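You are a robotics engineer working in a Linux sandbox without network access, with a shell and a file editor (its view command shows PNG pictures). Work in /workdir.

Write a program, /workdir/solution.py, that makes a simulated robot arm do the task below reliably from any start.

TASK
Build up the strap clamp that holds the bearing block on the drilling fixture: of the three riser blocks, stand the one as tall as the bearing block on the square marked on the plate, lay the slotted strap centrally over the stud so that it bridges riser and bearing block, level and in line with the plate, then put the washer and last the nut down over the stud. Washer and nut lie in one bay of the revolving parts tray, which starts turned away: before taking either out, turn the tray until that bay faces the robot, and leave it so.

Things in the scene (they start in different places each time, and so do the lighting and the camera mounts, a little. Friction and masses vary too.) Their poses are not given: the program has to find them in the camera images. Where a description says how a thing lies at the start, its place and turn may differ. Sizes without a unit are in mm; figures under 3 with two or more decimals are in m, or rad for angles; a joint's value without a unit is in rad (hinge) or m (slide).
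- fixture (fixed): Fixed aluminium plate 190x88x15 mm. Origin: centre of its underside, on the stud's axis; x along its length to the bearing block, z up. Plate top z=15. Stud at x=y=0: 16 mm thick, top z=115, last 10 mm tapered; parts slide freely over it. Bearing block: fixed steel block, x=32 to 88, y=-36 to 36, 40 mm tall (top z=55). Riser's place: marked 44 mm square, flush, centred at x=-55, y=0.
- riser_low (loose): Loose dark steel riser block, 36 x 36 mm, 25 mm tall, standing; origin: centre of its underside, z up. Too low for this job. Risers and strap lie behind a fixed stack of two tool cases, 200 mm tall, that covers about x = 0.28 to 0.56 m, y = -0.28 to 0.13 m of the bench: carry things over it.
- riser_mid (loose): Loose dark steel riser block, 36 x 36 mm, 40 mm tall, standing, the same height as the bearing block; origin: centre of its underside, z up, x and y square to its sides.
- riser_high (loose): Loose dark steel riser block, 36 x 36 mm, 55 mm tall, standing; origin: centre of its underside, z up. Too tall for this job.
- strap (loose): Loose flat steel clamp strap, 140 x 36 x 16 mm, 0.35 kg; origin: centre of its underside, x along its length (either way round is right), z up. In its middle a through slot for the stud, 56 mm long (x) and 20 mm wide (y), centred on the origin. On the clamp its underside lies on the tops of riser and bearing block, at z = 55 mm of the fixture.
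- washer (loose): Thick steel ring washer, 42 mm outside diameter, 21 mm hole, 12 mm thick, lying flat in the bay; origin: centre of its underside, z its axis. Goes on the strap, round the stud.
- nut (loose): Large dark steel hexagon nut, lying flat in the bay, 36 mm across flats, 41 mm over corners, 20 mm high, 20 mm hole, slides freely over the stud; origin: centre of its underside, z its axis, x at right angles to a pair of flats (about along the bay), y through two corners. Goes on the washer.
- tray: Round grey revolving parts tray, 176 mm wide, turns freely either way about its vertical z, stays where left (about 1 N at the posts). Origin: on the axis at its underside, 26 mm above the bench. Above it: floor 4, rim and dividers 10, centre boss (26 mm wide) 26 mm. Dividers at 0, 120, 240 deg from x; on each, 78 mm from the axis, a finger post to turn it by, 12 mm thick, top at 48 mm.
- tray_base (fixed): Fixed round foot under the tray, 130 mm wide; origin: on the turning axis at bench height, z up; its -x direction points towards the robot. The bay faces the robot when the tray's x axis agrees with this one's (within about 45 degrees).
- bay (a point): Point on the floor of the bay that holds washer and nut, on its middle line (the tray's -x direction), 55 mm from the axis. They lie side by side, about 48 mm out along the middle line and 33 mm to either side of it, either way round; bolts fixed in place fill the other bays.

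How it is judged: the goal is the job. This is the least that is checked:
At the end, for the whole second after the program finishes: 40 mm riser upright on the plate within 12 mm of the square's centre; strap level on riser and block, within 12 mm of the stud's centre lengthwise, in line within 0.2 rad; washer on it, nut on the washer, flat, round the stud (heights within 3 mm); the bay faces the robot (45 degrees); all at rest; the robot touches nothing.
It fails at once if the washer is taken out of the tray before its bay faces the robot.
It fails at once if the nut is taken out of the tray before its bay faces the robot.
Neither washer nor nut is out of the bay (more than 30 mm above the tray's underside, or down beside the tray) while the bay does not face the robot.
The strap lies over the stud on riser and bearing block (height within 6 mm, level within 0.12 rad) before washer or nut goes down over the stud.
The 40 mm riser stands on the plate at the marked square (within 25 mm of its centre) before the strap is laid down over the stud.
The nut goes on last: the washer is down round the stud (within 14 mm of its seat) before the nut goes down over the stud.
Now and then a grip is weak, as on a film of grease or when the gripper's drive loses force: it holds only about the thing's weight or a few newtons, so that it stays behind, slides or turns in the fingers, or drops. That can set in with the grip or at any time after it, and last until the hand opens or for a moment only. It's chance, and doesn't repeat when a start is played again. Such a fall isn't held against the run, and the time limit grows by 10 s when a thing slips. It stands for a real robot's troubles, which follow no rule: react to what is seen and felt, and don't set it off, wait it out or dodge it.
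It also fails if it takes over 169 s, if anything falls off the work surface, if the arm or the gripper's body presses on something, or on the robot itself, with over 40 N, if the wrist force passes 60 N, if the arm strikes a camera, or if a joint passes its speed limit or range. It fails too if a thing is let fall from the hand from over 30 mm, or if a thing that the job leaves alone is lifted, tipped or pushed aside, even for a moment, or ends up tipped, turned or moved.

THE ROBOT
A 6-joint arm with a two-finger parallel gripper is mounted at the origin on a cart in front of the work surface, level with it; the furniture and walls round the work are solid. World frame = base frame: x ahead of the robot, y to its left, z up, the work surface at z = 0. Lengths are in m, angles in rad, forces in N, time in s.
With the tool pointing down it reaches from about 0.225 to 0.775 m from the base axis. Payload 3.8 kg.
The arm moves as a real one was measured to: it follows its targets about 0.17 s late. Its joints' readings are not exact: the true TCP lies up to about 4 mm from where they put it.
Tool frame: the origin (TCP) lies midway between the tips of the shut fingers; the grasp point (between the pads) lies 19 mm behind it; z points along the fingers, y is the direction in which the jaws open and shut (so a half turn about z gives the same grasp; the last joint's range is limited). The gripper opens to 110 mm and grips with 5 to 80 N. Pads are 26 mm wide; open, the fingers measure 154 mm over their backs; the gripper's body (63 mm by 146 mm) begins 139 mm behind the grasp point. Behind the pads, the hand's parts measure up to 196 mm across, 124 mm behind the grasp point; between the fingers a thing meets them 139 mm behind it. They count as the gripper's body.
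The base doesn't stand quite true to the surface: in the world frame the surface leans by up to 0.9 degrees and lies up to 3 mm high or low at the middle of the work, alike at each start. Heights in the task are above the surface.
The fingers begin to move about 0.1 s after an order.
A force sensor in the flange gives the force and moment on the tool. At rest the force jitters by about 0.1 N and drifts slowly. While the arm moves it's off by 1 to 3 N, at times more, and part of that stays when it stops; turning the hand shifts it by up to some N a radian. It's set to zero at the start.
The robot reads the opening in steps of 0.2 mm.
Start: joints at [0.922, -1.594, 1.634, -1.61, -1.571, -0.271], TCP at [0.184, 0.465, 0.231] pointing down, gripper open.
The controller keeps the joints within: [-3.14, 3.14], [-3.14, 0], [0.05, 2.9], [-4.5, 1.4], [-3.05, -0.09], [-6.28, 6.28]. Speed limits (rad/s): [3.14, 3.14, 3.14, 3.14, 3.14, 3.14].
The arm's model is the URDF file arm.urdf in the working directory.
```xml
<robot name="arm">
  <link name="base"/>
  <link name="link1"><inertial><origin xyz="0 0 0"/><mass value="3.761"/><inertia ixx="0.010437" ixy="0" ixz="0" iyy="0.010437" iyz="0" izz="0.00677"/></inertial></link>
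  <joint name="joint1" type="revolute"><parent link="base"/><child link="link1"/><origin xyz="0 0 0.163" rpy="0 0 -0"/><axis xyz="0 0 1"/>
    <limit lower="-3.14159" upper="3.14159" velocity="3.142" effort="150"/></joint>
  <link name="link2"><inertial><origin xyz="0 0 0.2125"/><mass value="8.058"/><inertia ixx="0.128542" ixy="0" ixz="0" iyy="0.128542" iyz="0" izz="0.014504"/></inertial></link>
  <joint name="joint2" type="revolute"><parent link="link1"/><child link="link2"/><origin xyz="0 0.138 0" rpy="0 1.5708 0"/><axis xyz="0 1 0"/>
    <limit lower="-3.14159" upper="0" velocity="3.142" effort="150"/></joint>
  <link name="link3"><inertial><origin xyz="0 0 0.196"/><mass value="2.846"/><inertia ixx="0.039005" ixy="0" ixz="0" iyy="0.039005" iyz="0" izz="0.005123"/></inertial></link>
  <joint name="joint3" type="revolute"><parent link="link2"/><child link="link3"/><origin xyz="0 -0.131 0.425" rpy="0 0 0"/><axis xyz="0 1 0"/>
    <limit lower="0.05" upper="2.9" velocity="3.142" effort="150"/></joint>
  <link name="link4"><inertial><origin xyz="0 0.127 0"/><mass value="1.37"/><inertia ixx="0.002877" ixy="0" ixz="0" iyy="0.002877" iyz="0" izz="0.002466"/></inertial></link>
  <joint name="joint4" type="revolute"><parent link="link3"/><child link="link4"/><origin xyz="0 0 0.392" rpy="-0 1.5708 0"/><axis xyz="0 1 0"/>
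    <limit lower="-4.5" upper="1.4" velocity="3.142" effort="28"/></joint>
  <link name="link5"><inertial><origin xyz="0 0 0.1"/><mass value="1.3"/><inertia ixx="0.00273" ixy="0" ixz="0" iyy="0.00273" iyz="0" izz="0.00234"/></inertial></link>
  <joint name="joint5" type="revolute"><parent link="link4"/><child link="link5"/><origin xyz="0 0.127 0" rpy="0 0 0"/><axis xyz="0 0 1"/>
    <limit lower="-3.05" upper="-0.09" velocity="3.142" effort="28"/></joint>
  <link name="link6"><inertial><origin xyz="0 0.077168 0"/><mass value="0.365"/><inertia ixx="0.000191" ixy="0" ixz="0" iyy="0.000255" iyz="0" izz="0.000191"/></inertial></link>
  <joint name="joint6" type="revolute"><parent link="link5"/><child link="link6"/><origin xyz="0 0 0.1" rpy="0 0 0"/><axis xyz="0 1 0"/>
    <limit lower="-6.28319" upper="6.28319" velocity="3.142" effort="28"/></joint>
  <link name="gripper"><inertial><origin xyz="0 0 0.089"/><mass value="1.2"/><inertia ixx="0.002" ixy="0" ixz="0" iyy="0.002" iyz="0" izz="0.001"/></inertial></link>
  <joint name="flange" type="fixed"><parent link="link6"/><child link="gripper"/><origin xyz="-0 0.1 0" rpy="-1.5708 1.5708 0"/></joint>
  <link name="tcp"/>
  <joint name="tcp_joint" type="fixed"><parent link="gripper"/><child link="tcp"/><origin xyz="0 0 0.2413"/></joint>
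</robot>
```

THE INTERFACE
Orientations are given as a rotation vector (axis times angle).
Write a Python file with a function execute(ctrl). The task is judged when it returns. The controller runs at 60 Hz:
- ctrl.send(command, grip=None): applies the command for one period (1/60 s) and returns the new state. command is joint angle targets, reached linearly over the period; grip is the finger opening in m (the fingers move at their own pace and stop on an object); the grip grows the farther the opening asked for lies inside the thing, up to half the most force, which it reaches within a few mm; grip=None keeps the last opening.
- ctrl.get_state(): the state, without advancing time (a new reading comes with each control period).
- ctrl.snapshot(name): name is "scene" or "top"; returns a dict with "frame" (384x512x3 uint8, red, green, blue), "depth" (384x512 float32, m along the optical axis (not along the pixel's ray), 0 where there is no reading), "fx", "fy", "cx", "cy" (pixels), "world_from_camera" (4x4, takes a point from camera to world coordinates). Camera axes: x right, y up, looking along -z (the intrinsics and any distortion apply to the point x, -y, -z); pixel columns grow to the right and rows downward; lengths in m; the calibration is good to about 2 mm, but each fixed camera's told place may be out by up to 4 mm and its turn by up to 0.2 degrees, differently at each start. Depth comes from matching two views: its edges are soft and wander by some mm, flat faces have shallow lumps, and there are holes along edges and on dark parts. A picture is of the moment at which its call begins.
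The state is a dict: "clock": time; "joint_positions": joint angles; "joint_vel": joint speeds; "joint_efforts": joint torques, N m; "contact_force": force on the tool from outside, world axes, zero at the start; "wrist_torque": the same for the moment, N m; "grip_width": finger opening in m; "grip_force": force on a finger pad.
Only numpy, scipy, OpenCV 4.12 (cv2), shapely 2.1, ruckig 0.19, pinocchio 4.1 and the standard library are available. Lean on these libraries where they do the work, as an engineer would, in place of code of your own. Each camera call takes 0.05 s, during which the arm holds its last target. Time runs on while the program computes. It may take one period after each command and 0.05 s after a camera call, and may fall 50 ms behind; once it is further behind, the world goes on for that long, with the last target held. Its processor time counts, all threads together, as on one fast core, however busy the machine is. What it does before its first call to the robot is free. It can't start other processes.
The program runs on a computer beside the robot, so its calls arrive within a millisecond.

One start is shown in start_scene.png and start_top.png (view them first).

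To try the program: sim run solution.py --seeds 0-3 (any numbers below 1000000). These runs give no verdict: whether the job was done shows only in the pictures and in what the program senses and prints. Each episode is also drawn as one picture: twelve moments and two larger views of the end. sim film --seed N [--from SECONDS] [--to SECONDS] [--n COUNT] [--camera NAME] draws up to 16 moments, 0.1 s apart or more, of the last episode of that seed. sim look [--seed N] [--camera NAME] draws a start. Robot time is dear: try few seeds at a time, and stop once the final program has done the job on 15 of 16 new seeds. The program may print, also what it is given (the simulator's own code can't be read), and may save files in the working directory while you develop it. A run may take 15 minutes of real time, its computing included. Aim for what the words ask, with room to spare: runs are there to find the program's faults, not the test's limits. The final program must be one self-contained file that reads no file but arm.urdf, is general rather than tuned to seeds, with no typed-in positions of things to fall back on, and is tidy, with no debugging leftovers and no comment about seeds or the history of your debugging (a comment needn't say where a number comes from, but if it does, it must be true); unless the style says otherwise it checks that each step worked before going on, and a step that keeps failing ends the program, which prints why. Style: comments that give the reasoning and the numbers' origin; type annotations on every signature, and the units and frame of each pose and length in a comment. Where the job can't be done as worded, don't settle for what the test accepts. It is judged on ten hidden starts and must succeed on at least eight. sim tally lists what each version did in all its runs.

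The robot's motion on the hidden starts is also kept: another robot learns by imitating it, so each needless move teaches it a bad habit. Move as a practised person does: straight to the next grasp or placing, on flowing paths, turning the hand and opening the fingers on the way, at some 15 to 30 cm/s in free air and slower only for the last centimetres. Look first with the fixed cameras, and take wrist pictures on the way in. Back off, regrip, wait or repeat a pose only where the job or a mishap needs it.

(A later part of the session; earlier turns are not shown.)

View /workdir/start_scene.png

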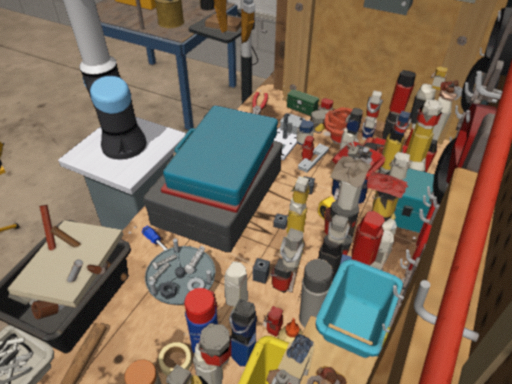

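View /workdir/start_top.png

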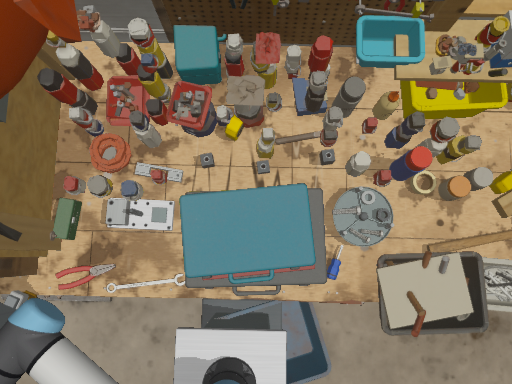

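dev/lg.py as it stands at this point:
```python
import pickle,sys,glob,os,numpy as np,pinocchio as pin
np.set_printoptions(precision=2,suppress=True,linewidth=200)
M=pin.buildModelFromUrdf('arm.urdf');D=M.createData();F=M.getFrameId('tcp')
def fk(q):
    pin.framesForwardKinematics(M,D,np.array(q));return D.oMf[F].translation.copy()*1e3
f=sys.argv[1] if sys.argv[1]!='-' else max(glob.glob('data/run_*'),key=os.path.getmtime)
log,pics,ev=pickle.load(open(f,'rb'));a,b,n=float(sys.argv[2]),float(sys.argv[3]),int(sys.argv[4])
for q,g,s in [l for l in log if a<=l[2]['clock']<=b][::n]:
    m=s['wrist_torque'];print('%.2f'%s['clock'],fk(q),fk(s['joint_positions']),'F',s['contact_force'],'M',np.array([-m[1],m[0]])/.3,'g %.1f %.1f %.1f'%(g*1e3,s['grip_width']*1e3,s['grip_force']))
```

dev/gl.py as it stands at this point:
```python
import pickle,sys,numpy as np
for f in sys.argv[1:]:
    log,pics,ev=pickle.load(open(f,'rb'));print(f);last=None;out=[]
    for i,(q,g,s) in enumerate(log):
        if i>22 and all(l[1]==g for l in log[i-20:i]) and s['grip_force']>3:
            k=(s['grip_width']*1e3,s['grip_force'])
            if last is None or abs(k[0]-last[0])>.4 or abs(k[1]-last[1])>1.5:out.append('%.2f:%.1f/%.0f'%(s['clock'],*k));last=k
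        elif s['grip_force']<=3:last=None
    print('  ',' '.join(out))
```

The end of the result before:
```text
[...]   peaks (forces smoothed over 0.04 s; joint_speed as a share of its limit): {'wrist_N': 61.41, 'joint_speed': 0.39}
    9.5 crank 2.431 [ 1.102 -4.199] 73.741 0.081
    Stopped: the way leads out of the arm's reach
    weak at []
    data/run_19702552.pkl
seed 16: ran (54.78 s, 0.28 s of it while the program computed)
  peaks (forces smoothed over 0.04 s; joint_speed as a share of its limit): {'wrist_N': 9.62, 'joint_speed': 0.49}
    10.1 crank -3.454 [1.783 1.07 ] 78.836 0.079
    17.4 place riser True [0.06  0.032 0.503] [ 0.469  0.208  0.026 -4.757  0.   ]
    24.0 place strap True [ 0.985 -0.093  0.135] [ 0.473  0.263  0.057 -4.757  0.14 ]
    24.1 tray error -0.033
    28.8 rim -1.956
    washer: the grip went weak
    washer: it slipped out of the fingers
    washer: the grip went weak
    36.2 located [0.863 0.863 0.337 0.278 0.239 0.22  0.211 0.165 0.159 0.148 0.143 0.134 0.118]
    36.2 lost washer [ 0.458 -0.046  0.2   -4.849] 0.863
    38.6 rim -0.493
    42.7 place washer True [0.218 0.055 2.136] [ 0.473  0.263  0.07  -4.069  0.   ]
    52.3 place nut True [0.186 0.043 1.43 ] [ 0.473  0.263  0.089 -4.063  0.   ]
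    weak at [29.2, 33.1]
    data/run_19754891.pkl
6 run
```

```bash
cd /workdir; L="python dev/lg.py"; python dev/gl.py data/run_19706201.pkl data/run_19754891.pkl; echo S13; $L data/run_19706201.pkl 27.6 33.5 6; echo S15; $L data/run_19702552.pkl 12.3 13 2;  echo S16; $L data/run_19754891.pkl 28.9 34.5 8
python - <<'E'
import pickle,cv2,numpy as np
log,pics,ev=pickle.load(open('data/run_19706201.pkl','rb'))
P=[p for p in pics if p[1]=='top'];A=[P[6],P[8]]
log,pics,ev=pickle.load(open('data/run_19702552.pkl','rb'));A.append(pics[0]);print([e for e in ev if e[1][0] in('grasp','travel','riser')])
cv2.imwrite('pics/a.png',np.vstack([cv2.resize(p[2]['frame'][120:260,85:410,::-1],None,fx=4.5,fy=4.5,interpolation=cv2.INTER_CUBIC) for p in A]))
E
```

View /workdir/pics/a.png

```text
data/run_19706201.pkl
   5.67:8.0/40 12.17:34.0/40 19.08:33.5/40 27.70:54.0/3 28.13:35.2/34 28.15:34.8/22 28.17:36.0/15 28.18:36.8/12 28.20:37.2/11 28.25:36.5/10 30.30:32.5/40 30.32:33.0/30 30.33:34.2/21 30.35:35.2/18 30.37:35.8/17 30.40:36.2/16 31.62:36.8/15 33.55:47.8/7 39.18:60.0/3
data/run_19754891.pkl
   5.98:8.0/40 14.23:34.0/40 20.37:32.2/40 29.17:33.5/40 29.20:34.8/22 29.22:36.2/16 29.23:37.0/13 29.25:37.5/12 29.35:37.0/11 29.37:36.5/11 29.38:35.5/9 31.47:31.2/40 33.10:32.2/26 33.12:33.5/21 33.13:34.5/19 33.15:35.0/18 33.18:35.5/18 38.63:60.0/3 39.07:35.5/40 47.30:32.2/40
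S13
27.60 [ 412.81 -370.06   36.5 ] [ 412.81 -370.06   38.87] F [ 4.13 -0.94  1.07] M [-0.02 -0.14] g 54.0 54.0 0.2
27.70 [ 412.81 -370.06   38.29] [ 412.93 -370.22   37.6 ] F [ 3.42 -0.12  6.83] M [-0.71  0.81] g 54.0 54.0 3.0
27.80 [ 412.81 -370.06   38.46] [ 412.94 -370.22   37.83] F [3.5  0.22 5.63] M [-0.82  0.88] g 24.0 54.0 2.3
27.90 [ 412.81 -370.06   38.46] [ 412.91 -370.17   38.33] F [ 4.23 -0.75  2.83] M [ 0.59 -0.44] g 24.0 52.5 1.1
28.00 [ 412.81 -370.06   38.46] [ 412.93 -370.2    38.52] F [ 3.99 -1.25  1.55] M [ 0.29 -0.49] g 24.0 37.0 40.1
28.10 [ 412.81 -370.06   41.85] [ 412.8  -370.04   38.62] F [ 4.13 -0.99 -0.74] M [-0.  -0.2] g 24.0 37.0 40.0
28.20 [ 412.81 -370.06   53.47] [ 412.68 -369.87   40.76] F [ 3.6  -1.48 -1.8 ] M [-0.02 -0.1 ] g 24.0 37.2 11.0
28.30 [ 412.81 -370.06   64.48] [ 412.67 -369.88   48.45] F [ 4.09 -1.55 -0.69] M [ 0.01 -0.01] g 24.0 28.5 0.0
28.40 [ 412.81 -370.06   66.91] [ 412.93 -370.22   58.43] F [ 3.88 -1.01  0.75] M [ 0.03 -0.07] g 24.0 24.5 0.0
28.50 [ 412.81 -370.06   66.91] [ 412.96 -370.26   64.05] F [ 4.11 -0.14  0.19] M [ 0.03 -0.04] g 29.3 24.0 0.0
28.60 [ 412.81 -370.06   66.91] [ 412.89 -370.15   66.05] F [ 4.22 -1.14  0.48] M [-0.04 -0.09] g 36.5 27.0 0.0
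28.70 [ 412.81 -370.06   66.91] [ 412.83 -370.09   66.65] F [ 4.51 -1.17  0.14] M [ 0.05 -0.07] g 43.7 33.8 0.0
28.80 [ 412.81 -370.06   66.91] [ 412.83 -370.08   66.83] F [ 4.54 -1.42  0.15] M [-0.03 -0.03] g 50.9 40.8 0.0
28.90 [ 412.81 -370.06   66.91] [ 412.82 -370.06   66.89] F [ 4.38 -1.22 -0.01] M [-0.04 -0.09] g 57.0 48.0 0.0
29.00 [ 412.81 -370.06   66.91] [ 412.81 -370.06   66.9 ] F [ 4.53 -1.25  0.18] M [-0.01 -0.06] g 57.0 55.0 0.0
29.10 [ 412.81 -370.06   66.91] [ 412.81 -370.06   66.9 ] F [ 4.78 -1.41 -0.37] M [-0.05 -0.09] g 57.0 56.8 0.0
29.20 [ 412.81 -370.06   66.16] [ 412.81 -370.05   66.9 ] F [ 4.07 -1.3   0.04] M [-0.04 -0.05] g 57.0 57.0 0.0
29.30 [ 412.81 -370.06   58.44] [ 412.88 -370.15   66.22] F [ 4.32 -1.4  -0.11] M [0.01 0.  ] g 57.0 57.0 0.0
29.40 [ 412.81 -370.06   51.07] [ 412.91 -370.18   61.65] F [ 4.08 -0.9   0.3 ] M [-0.02 -0.1 ] g 57.0 57.0 0.0
29.50 [ 412.81 -370.06   46.21] [ 412.84 -370.1    55.07] F [ 4.16 -1.43  0.57] M [-0.02 -0.13] g 57.0 57.0 0.0
29.60 [ 412.81 -370.06   42.99] [ 412.79 -370.04   49.39] F [ 3.86 -0.64 -0.32] M [-0.03 -0.08] g 57.0 57.0 0.0
29.70 [ 412.81 -370.06   40.86] [ 412.8  -370.04   45.28] F [ 3.95 -1.17  0.76] M [-0.02 -0.1 ] g 57.0 57.0 0.0
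29.80 [ 412.81 -370.06   39.32] [ 412.79 -370.03   42.41] F [ 3.89 -0.68  0.37] M [-0.07 -0.07] g 57.0 57.0 0.0
29.90 [ 412.81 -370.06   38.46] [ 412.8  -370.04   40.41] F [ 4.35 -0.88  0.48] M [-0.04 -0.15] g 57.0 57.0 0.0
30.00 [ 412.81 -370.06   38.46] [ 412.79 -370.03   39.13] F [ 3.74 -1.07  0.78] M [-0.08 -0.1 ] g 24.0 57.0 0.0
30.10 [ 412.81 -370.06   38.46] [ 412.83 -370.08   38.7 ] F [ 4.1  -0.97  0.66] M [ 0.22 -0.34] g 24.0 48.0 0.2
30.20 [ 412.81 -370.06   38.46] [ 412.85 -370.11   38.6 ] F [ 4.1  -1.23  1.58] M [-0.08  0.01] g 24.0 32.5 40.0
30.30 [ 412.81 -370.06   43.04] [ 412.77 -370.     38.81] F [ 3.99 -1.16 -1.09] M [-0.05 -0.07] g 24.0 32.5 40.0
30.40 [ 412.81 -370.06   56.34] [ 412.65 -369.84   41.58] F [ 4.97 -0.52 -1.48] M [-0.04 -0.1 ] g 24.0 36.2 15.8
30.50 [ 412.81 -370.06   64.89] [ 412.68 -369.88   50.18] F [ 3.75 -0.7  -1.41] M [ 0.   -0.06] g 24.0 36.2 15.5
30.60 [ 412.81 -370.06   61.14] [ 412.95 -370.25   59.25] F [ 4.44 -0.79  0.63] M [ 0.02 -0.1 ] g 24.0 36.2 15.5
30.70 [ 412.81 -370.06   54.21] [ 413.01 -370.33   60.87] F [ 3.69 -1.24  0.3 ] M [ 0.   -0.04] g 24.0 36.2 15.5
30.80 [ 412.81 -370.06   49.64] [ 412.86 -370.12   56.91] F [ 4.29 -1.4  -0.99] M [ 0.01 -0.05] g 24.0 36.2 15.5
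30.90 [ 412.81 -370.06   46.61] [ 412.78 -370.01   52.27] F [ 3.8  -1.27 -0.85] M [-0.01 -0.1 ] g 24.0 36.2 15.5
31.00 [ 412.81 -370.06   44.61] [ 412.75 -369.97   48.58] F [ 4.15 -0.73 -0.54] M [-0.03 -0.11] g 24.0 36.2 15.5
31.10 [ 412.81 -370.06   43.1 ] [ 412.76 -369.97   45.97] F [ 4.42 -0.76 -0.23] M [-0.03 -0.12] g 24.0 36.2 15.5
31.20 [ 412.81 -370.06   41.6 ] [ 412.76 -369.99   44.05] F [ 4.59 -1.39 -0.73] M [-0.06 -0.1 ] g 24.0 36.2 15.5
31.30 [ 412.81 -370.06   40.1 ] [ 412.77 -370.     42.44] F [ 4.38 -1.75 -0.85] M [-0.02 -0.08] g 24.0 36.2 15.5
31.40 [ 412.81 -370.06   38.6 ] [ 412.77 -370.     40.9 ] F [ 4.05 -1.11 -0.43] M [-0.03 -0.12] g 24.0 36.2 15.5
31.50 [ 412.81 -370.06   37.1 ] [ 412.78 -370.     39.39] F [ 3.72 -0.85 -0.45] M [-0.05 -0.11] g 24.0 36.2 15.5
31.60 [ 412.81 -370.06   35.6 ] [ 412.81 -370.07   37.99] F [ 3.65 -0.84  1.28] M [-0.43  0.29] g 24.0 36.5 15.5
31.70 [ 412.81 -370.06   35.46] [ 412.81 -370.08   36.62] F [ 4.29 -1.01  2.4 ] M [-0.41  0.33] g 24.0 37.0 15.5
31.80 [ 412.81 -370.06   35.46] [ 412.82 -370.06   35.89] F [ 4.56 -0.17  1.75] M [-0.41  0.52] g 43.0 37.2 15.5
31.90 [ 412.81 -370.06   35.46] [ 412.76 -370.06   35.67] F [2.39 0.31 2.54] M [-2.22  1.34] g 48.0 40.8 3.0
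32.00 [ 412.81 -370.06   35.46] [ 412.54 -370.11   35.48] F [ 3.67 -1.72  2.44] M [-1.09 -1.22] g 48.0 46.5 2.6
32.10 [ 412.81 -370.06   35.46] [ 412.6  -370.22   35.6 ] F [ 1.07 -0.12  4.16] M [-4.06  0.9 ] g 52.5 47.8 2.8
32.20 [ 412.81 -370.06   35.46] [ 412.51 -370.25   35.61] F [ 0.76 -0.82  4.44] M [-4.63  0.11] g 59.7 50.2 3.1
32.30 [ 412.81 -370.06   35.46] [ 412.82 -370.38   35.81] F [ 3.07 -0.12  5.78] M [-1.87  0.5 ] g 60.0 56.8 2.5
32.40 [ 412.81 -370.06   37.28] [ 412.76 -370.23   35.78] F [2.25 0.39 5.86] M [-2.64  1.19] g 60.0 59.5 2.8
32.50 [ 412.81 -370.06   40.06] [ 412.67 -370.1    36.82] F [3.35 0.   2.85] M [-1.61  0.65] g 60.0 60.0 1.5
32.60 [ 412.81 -370.06   40.06] [ 412.81 -370.12   38.82] F [ 4.59 -0.97  0.52] M [-0.25  0.09] g 60.0 60.0 0.1
32.70 [ 412.81 -370.06   40.06] [ 412.84 -370.1    39.68] F [ 4.04 -0.53  0.33] M [-0.03 -0.06] g 24.0 60.0 0.0
32.80 [ 412.81 -370.06   40.06] [ 412.84 -370.09   39.95] F [ 4.22 -1.12  0.22] M [-0.01 -0.08] g 24.0 45.8 0.0
32.90 [ 412.81 -370.06   40.06] [ 413.43 -370.63   40.62] F [12.81 -3.24  9.09] M [ 9.14 -2.01] g 24.0 27.2 11.5
33.00 [ 412.81 -370.06   40.06] [ 414.22 -370.47   40.9 ] F [14.37 -2.    3.2 ] M [11.37 -0.66] g 33.2 24.5 8.3
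33.10 [ 412.81 -370.06   40.06] [ 413.83 -370.19   40.59] F [12.49 -0.91  4.86] M [ 9.11 -0.36] g 40.5 30.5 5.3
33.20 [ 412.81 -370.06   40.06] [ 414.63 -370.81   41.26] F [17.82 -2.78  9.68] M [14.36 -2.41] g 47.6 37.5 7.8
33.30 [ 412.81 -370.06   40.06] [ 415.55 -371.24   41.95] F [22.21 -4.02 14.4 ] M [20.34 -3.  ] g 48.0 44.5 10.9
33.40 [ 412.81 -370.06   42.56] [ 415.91 -371.4    42.4 ] F [22.67 -3.96 15.08] M [20.52 -2.43] g 48.0 47.5 11.5
33.50 [ 412.81 -370.06   52.53] [ 415.46 -370.99   43.75] F [18.24 -2.31 10.73] M [15.12 -0.62] g 48.0 47.8 9.3
S15
12.31 [548.9  274.87 184.16] [546.1  238.6  208.11] F [-1.91 -0.2   2.38] M [0.18 0.14] g 48.0 48.0 0.0
12.34 [549.5  280.84 177.04] [546.9  246.63 203.73] F [-1.74  0.64  2.12] M [0.23 0.13] g 48.0 48.0 0.0
12.38 [550.04 286.22 169.45] [547.66 254.29 198.75] F [-0.85 -0.3   1.08] M [0.16 0.27] g 48.0 48.0 0.0
12.41 [550.52 291.02 161.48] [548.37 261.54 193.2 ] F [ 0.03 -0.54  2.05] M [0.11 0.31] g 48.0 48.0 0.0
12.44 [550.94 295.2  153.16] [548.99 268.3  187.02] F [-1.08  0.66  1.43] M [0.11 0.38] g 48.0 48.0 0.0
12.47 [551.3  298.83 144.59] [549.62 274.58 180.4 ] F [-0.44  0.68  1.69] M [0.21 0.36] g 48.0 48.0 0.0
12.51 [551.61 301.92 135.8 ] [550.19 280.31 173.32] F [-1.66 -0.1   0.99] M [0.18 0.43] g 48.0 48.0 0.0
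12.54 [551.87 304.52 126.86] [550.7  285.5  165.79] F [-0.84 -0.04  1.49] M [0.17 0.4 ] g 48.0 48.0 0.0
12.57 [552.09 306.64 117.79] [551.15 290.13 157.89] F [-1.74  1.33  2.34] M [0.22 0.33] g 48.0 48.0 0.0
12.61 [552.26 308.38 108.64] [551.54 294.22 149.69] F [-1.76  0.82  0.62] M [0.18 0.35] g 48.0 48.0 0.0
12.64 [552.39 309.68  99.47] [551.88 297.79 141.22] F [-1.23  1.24  1.1 ] M [0.21 0.26] g 48.0 48.0 0.0
12.68 [552.48 310.6   90.81] [552.18 300.86 132.55] F [-0.66  1.49  0.42] M [0.16 0.35] g 48.0 48.0 0.0
12.71 [552.54 311.19  83.05] [552.42 303.45 123.73] F [ 0.19  0.81 -0.02] M [0.13 0.37] g 48.0 48.0 0.0
12.74 [552.57 311.53  76.29] [552.6  305.58 114.89] F [-0.01  1.35  0.79] M [0.15 0.23] g 48.0 48.0 0.0
12.78 [552.59 311.72  70.44] [552.69 307.28 106.22] F [-1.    1.69 -0.33] M [0.18 0.25] g 48.0 48.0 0.0
12.81 [552.6  311.77  65.76] [552.72 308.58  97.97] F [-0.94  1.27 -0.48] M [0.16 0.16] g 48.0 48.0 0.0
12.84 [552.6  311.8   61.26] [552.7  309.54  90.32] F [-1.7   0.38 -0.68] M [0.26 0.12] g 48.0 48.0 0.0
12.88 [552.6  311.8   56.34] [552.67 310.24  83.37] F [-0.97  0.2  -0.4 ] M [0.2  0.08] g 48.0 48.0 0.0
12.91 [552.6  311.8   51.34] [552.37 310.67  77.11] F [-30.2  -7.7  28.7] M [-27.37  -7.93] g 48.0 48.0 20.3
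S16
28.90 [ 448.45 -390.81   37.61] [ 448.56 -390.94   37.36] F [-0.31  4.59  2.46] M [-0.29  0.91] g 24.0 54.0 1.3
29.03 [ 448.45 -390.81   37.61] [ 448.57 -390.94   37.66] F [0.38 4.29 1.09] M [0.19 0.47] g 24.0 33.8 40.1
29.17 [ 448.45 -390.81   43.82] [ 448.38 -390.72   38.08] F [ 0.16  4.94 -1.33] M [0.02 0.6 ] g 24.0 33.5 40.0
29.30 [ 448.45 -390.81   64.79] [ 448.25 -390.55   44.27] F [ 0.42  4.82 -2.73] M [-0.03  0.67] g 24.0 37.5 11.4
29.43 [ 448.45 -390.81   71.44] [ 448.56 -390.96   60.51] F [-0.44  4.7   1.01] M [-0.04  0.6 ] g 24.0 28.0 0.0
29.57 [ 448.45 -390.81   70.91] [ 448.64 -391.05   69.06] F [-0.15  4.34 -0.13] M [-0.04  0.56] g 25.7 24.2 0.0
29.70 [ 448.45 -390.81   70.91] [ 448.5  -390.86   70.56] F [ 0.47  4.63 -0.08] M [0.05 0.6 ] g 35.3 26.2 0.0
29.83 [ 448.45 -390.81   70.91] [ 448.48 -390.84   70.84] F [-0.32  4.75 -0.25] M [-0.02  0.59] g 44.9 35.0 0.0
29.97 [ 448.45 -390.81   70.91] [ 448.46 -390.82   70.9 ] F [ 0.17  4.09 -0.25] M [-0.08  0.57] g 54.5 44.5 0.0
30.10 [ 448.45 -390.81   70.91] [ 448.46 -390.81   70.91] F [-0.16  4.32 -0.06] M [0.03 0.55] g 57.0 54.0 0.0
30.23 [ 448.45 -390.81   70.91] [ 448.45 -390.81   70.9 ] F [-0.02  4.17 -0.33] M [0.01 0.6 ] g 57.0 56.8 0.0
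30.37 [ 448.45 -390.81   67.16] [ 448.47 -390.84   70.84] F [-0.    4.26  0.05] M [-0.    0.61] g 57.0 57.0 0.0
30.50 [ 448.45 -390.81   54.4 ] [ 448.57 -390.96   66.53] F [-0.27  4.62  1.17] M [0.07 0.55] g 57.0 57.0 0.0
30.63 [ 448.45 -390.81   46.54] [ 448.48 -390.86   56.58] F [0.15 3.62 0.46] M [0.03 0.47] g 57.0 57.0 0.0
30.77 [ 448.45 -390.81   42.01] [ 448.42 -390.78   48.4 ] F [-0.31  4.72  0.72] M [0.04 0.6 ] g 57.0 57.0 0.0
30.90 [ 448.45 -390.81   39.4 ] [ 448.43 -390.78   43.2 ] F [-0.01  4.42  0.55] M [-0.01  0.52] g 57.0 57.0 0.0
31.03 [ 448.45 -390.81   37.61] [ 448.43 -390.8    40.07] F [0.87 4.6  0.66] M [0.1  0.52] g 57.0 57.0 0.0
31.17 [ 448.45 -390.81   37.61] [ 448.47 -390.85   38.33] F [-0.09  4.64  1.94] M [-0.1   0.71] g 24.0 57.0 0.8
31.30 [ 448.45 -390.81   37.61] [ 448.57 -390.94   37.91] F [4.01 2.36 1.61] M [ 2.91 -1.23] g 24.0 37.5 14.6
31.43 [ 448.45 -390.81   40.32] [ 448.56 -390.93   37.88] F [0.08 4.29 1.04] M [0.33 0.29] g 24.0 31.5 40.0
31.57 [ 448.45 -390.81   55.5 ] [ 448.29 -390.6    40.71] F [ 0.42  4.36 -2.45] M [0.01 0.55] g 24.0 31.2 40.0
31.70 [ 448.45 -390.81   87.  ] [ 448.26 -390.58   54.61] F [ 0.39  5.02 -3.2 ] M [0.03 0.61] g 24.0 31.2 40.0
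31.83 [ 448.61 -386.5   123.81] [ 448.56 -390.64   82.55] F [-0.15  4.76 -2.14] M [-0.03  0.31] g 24.0 31.2 40.0
31.97 [ 449.2  -370.92  157.35] [ 448.93 -386.51  117.16] F [-0.57  3.01 -0.36] M [-0.08 -0.06] g 24.0 31.2 40.0
32.10 [ 450.16 -345.03  183.7 ] [ 449.57 -372.58  150.45] F [-0.09  3.87  1.35] M [-0.03 -0.05] g 24.0 31.2 40.0
32.23 [ 451.35 -313.16  202.05] [ 450.55 -348.77  177.8 ] F [0.68 1.7  0.44] M [0.01 0.12] g 24.0 31.2 40.0
32.37 [ 452.63 -278.87  214.16] [ 451.75 -318.38  197.73] F [ 0.48  3.68 -0.76] M [-0.04  0.35] g 24.0 31.2 40.0
32.50 [ 453.93 -243.85  221.85] [ 453.04 -284.8   211.25] F [ 0.19  4.14 -1.4 ] M [-0.    0.51] g 24.0 31.2 40.0
32.63 [ 455.24 -208.83  226.46] [ 454.34 -250.04  219.97] F [-0.57  4.21 -0.62] M [-0.06  0.44] g 24.0 31.2 40.0
32.77 [ 456.53 -174.05  228.8 ] [ 455.64 -215.08  225.26] F [ 0.23  3.87 -0.17] M [0.06 0.55] g 24.0 31.2 40.0
32.90 [ 457.82 -139.57  229.47] [ 456.93 -180.28  228.11] F [-1.41  3.89 -1.86] M [-0.2  0.5] g 24.0 31.2 40.0
33.03 [ 459.1  -105.34  229.47] [ 458.2  -145.75  229.17] F [-1.74  5.48 -0.64] M [-0.11  0.54] g 24.0 31.2 40.0
33.17 [460.37 -71.25 229.47] [ 459.47 -111.47  229.41] F [-1.49  4.31 -0.45] M [-0.18  0.51] g 24.0 35.2 17.9
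33.30 [461.   -54.33 229.47] [460.66 -78.42 229.48] F [-0.27  5.64 -1.35] M [-0.03  1.39] g 24.0 35.5 17.4
33.43 [461.   -54.33 222.17] [461.05 -60.09 228.8 ] F [-0.67  5.34 -0.38] M [-0.16  1.21] g 24.0 35.5 17.4
33.57 [461.   -54.33 215.62] [461.03 -55.5  223.16] F [-0.94  4.75  0.32] M [-0.13  0.69] g 24.0 35.5 17.4
33.70 [461.   -54.33 211.84] [460.95 -54.54 216.97] F [-1.74  4.14 -0.44] M [-0.15  0.45] g 24.0 35.5 17.4
33.83 [461.   -54.33 209.6 ] [460.96 -54.36 212.8 ] F [-1.    4.48 -0.52] M [-0.21  0.49] g 24.0 35.5 17.4
33.97 [461.   -54.33 207.6 ] [460.95 -54.32 210.08] F [-1.9   4.19 -0.15] M [-0.19  0.57] g 24.0 35.5 17.4
34.10 [461.   -54.33 205.6 ] [460.95 -54.31 207.92] F [-1.62  4.28 -0.72] M [-0.16  0.56] g 24.0 35.5 17.4
34.23 [461.   -54.33 203.6 ] [460.95 -54.31 205.9 ] F [-1.11  4.8  -0.33] M [-0.18  0.55] g 24.0 35.5 17.4
34.37 [461.   -54.33 201.6 ] [460.96 -54.31 203.89] F [-1.12  5.04 -0.56] M [-0.15  0.57] g 24.0 35.5 17.4
34.50 [461.   -54.33 201.47] [461.04 -54.39 202.32] F [-1.22  3.75  2.07] M [-0.3   0.14] g 37.0 35.8 17.4
[(0, ('travel', np.float64(0.23109934552331857), np.float64(0.23109934552331857), np.float64(0.25), np.float64(0.24999999999999994))), (9.525, ('grasp', 'riser', array([10.31370876, 10.62667282, 11.66040245, 11.70997216, 11.79931246,
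       12.01789262, 12.04675756, 12.10123391]), array([1.26972545, 0.30107087, 1.26972545, 1.26972545, 1.26972545,
       0.30107087, 0.30107087, 1.26972545]))), (9.525, ('travel', np.float64(0.2249861295400471), np.float64(0.08379921824724082), np.float64(0.25), np.float64(0.15000000000000002)))]
```

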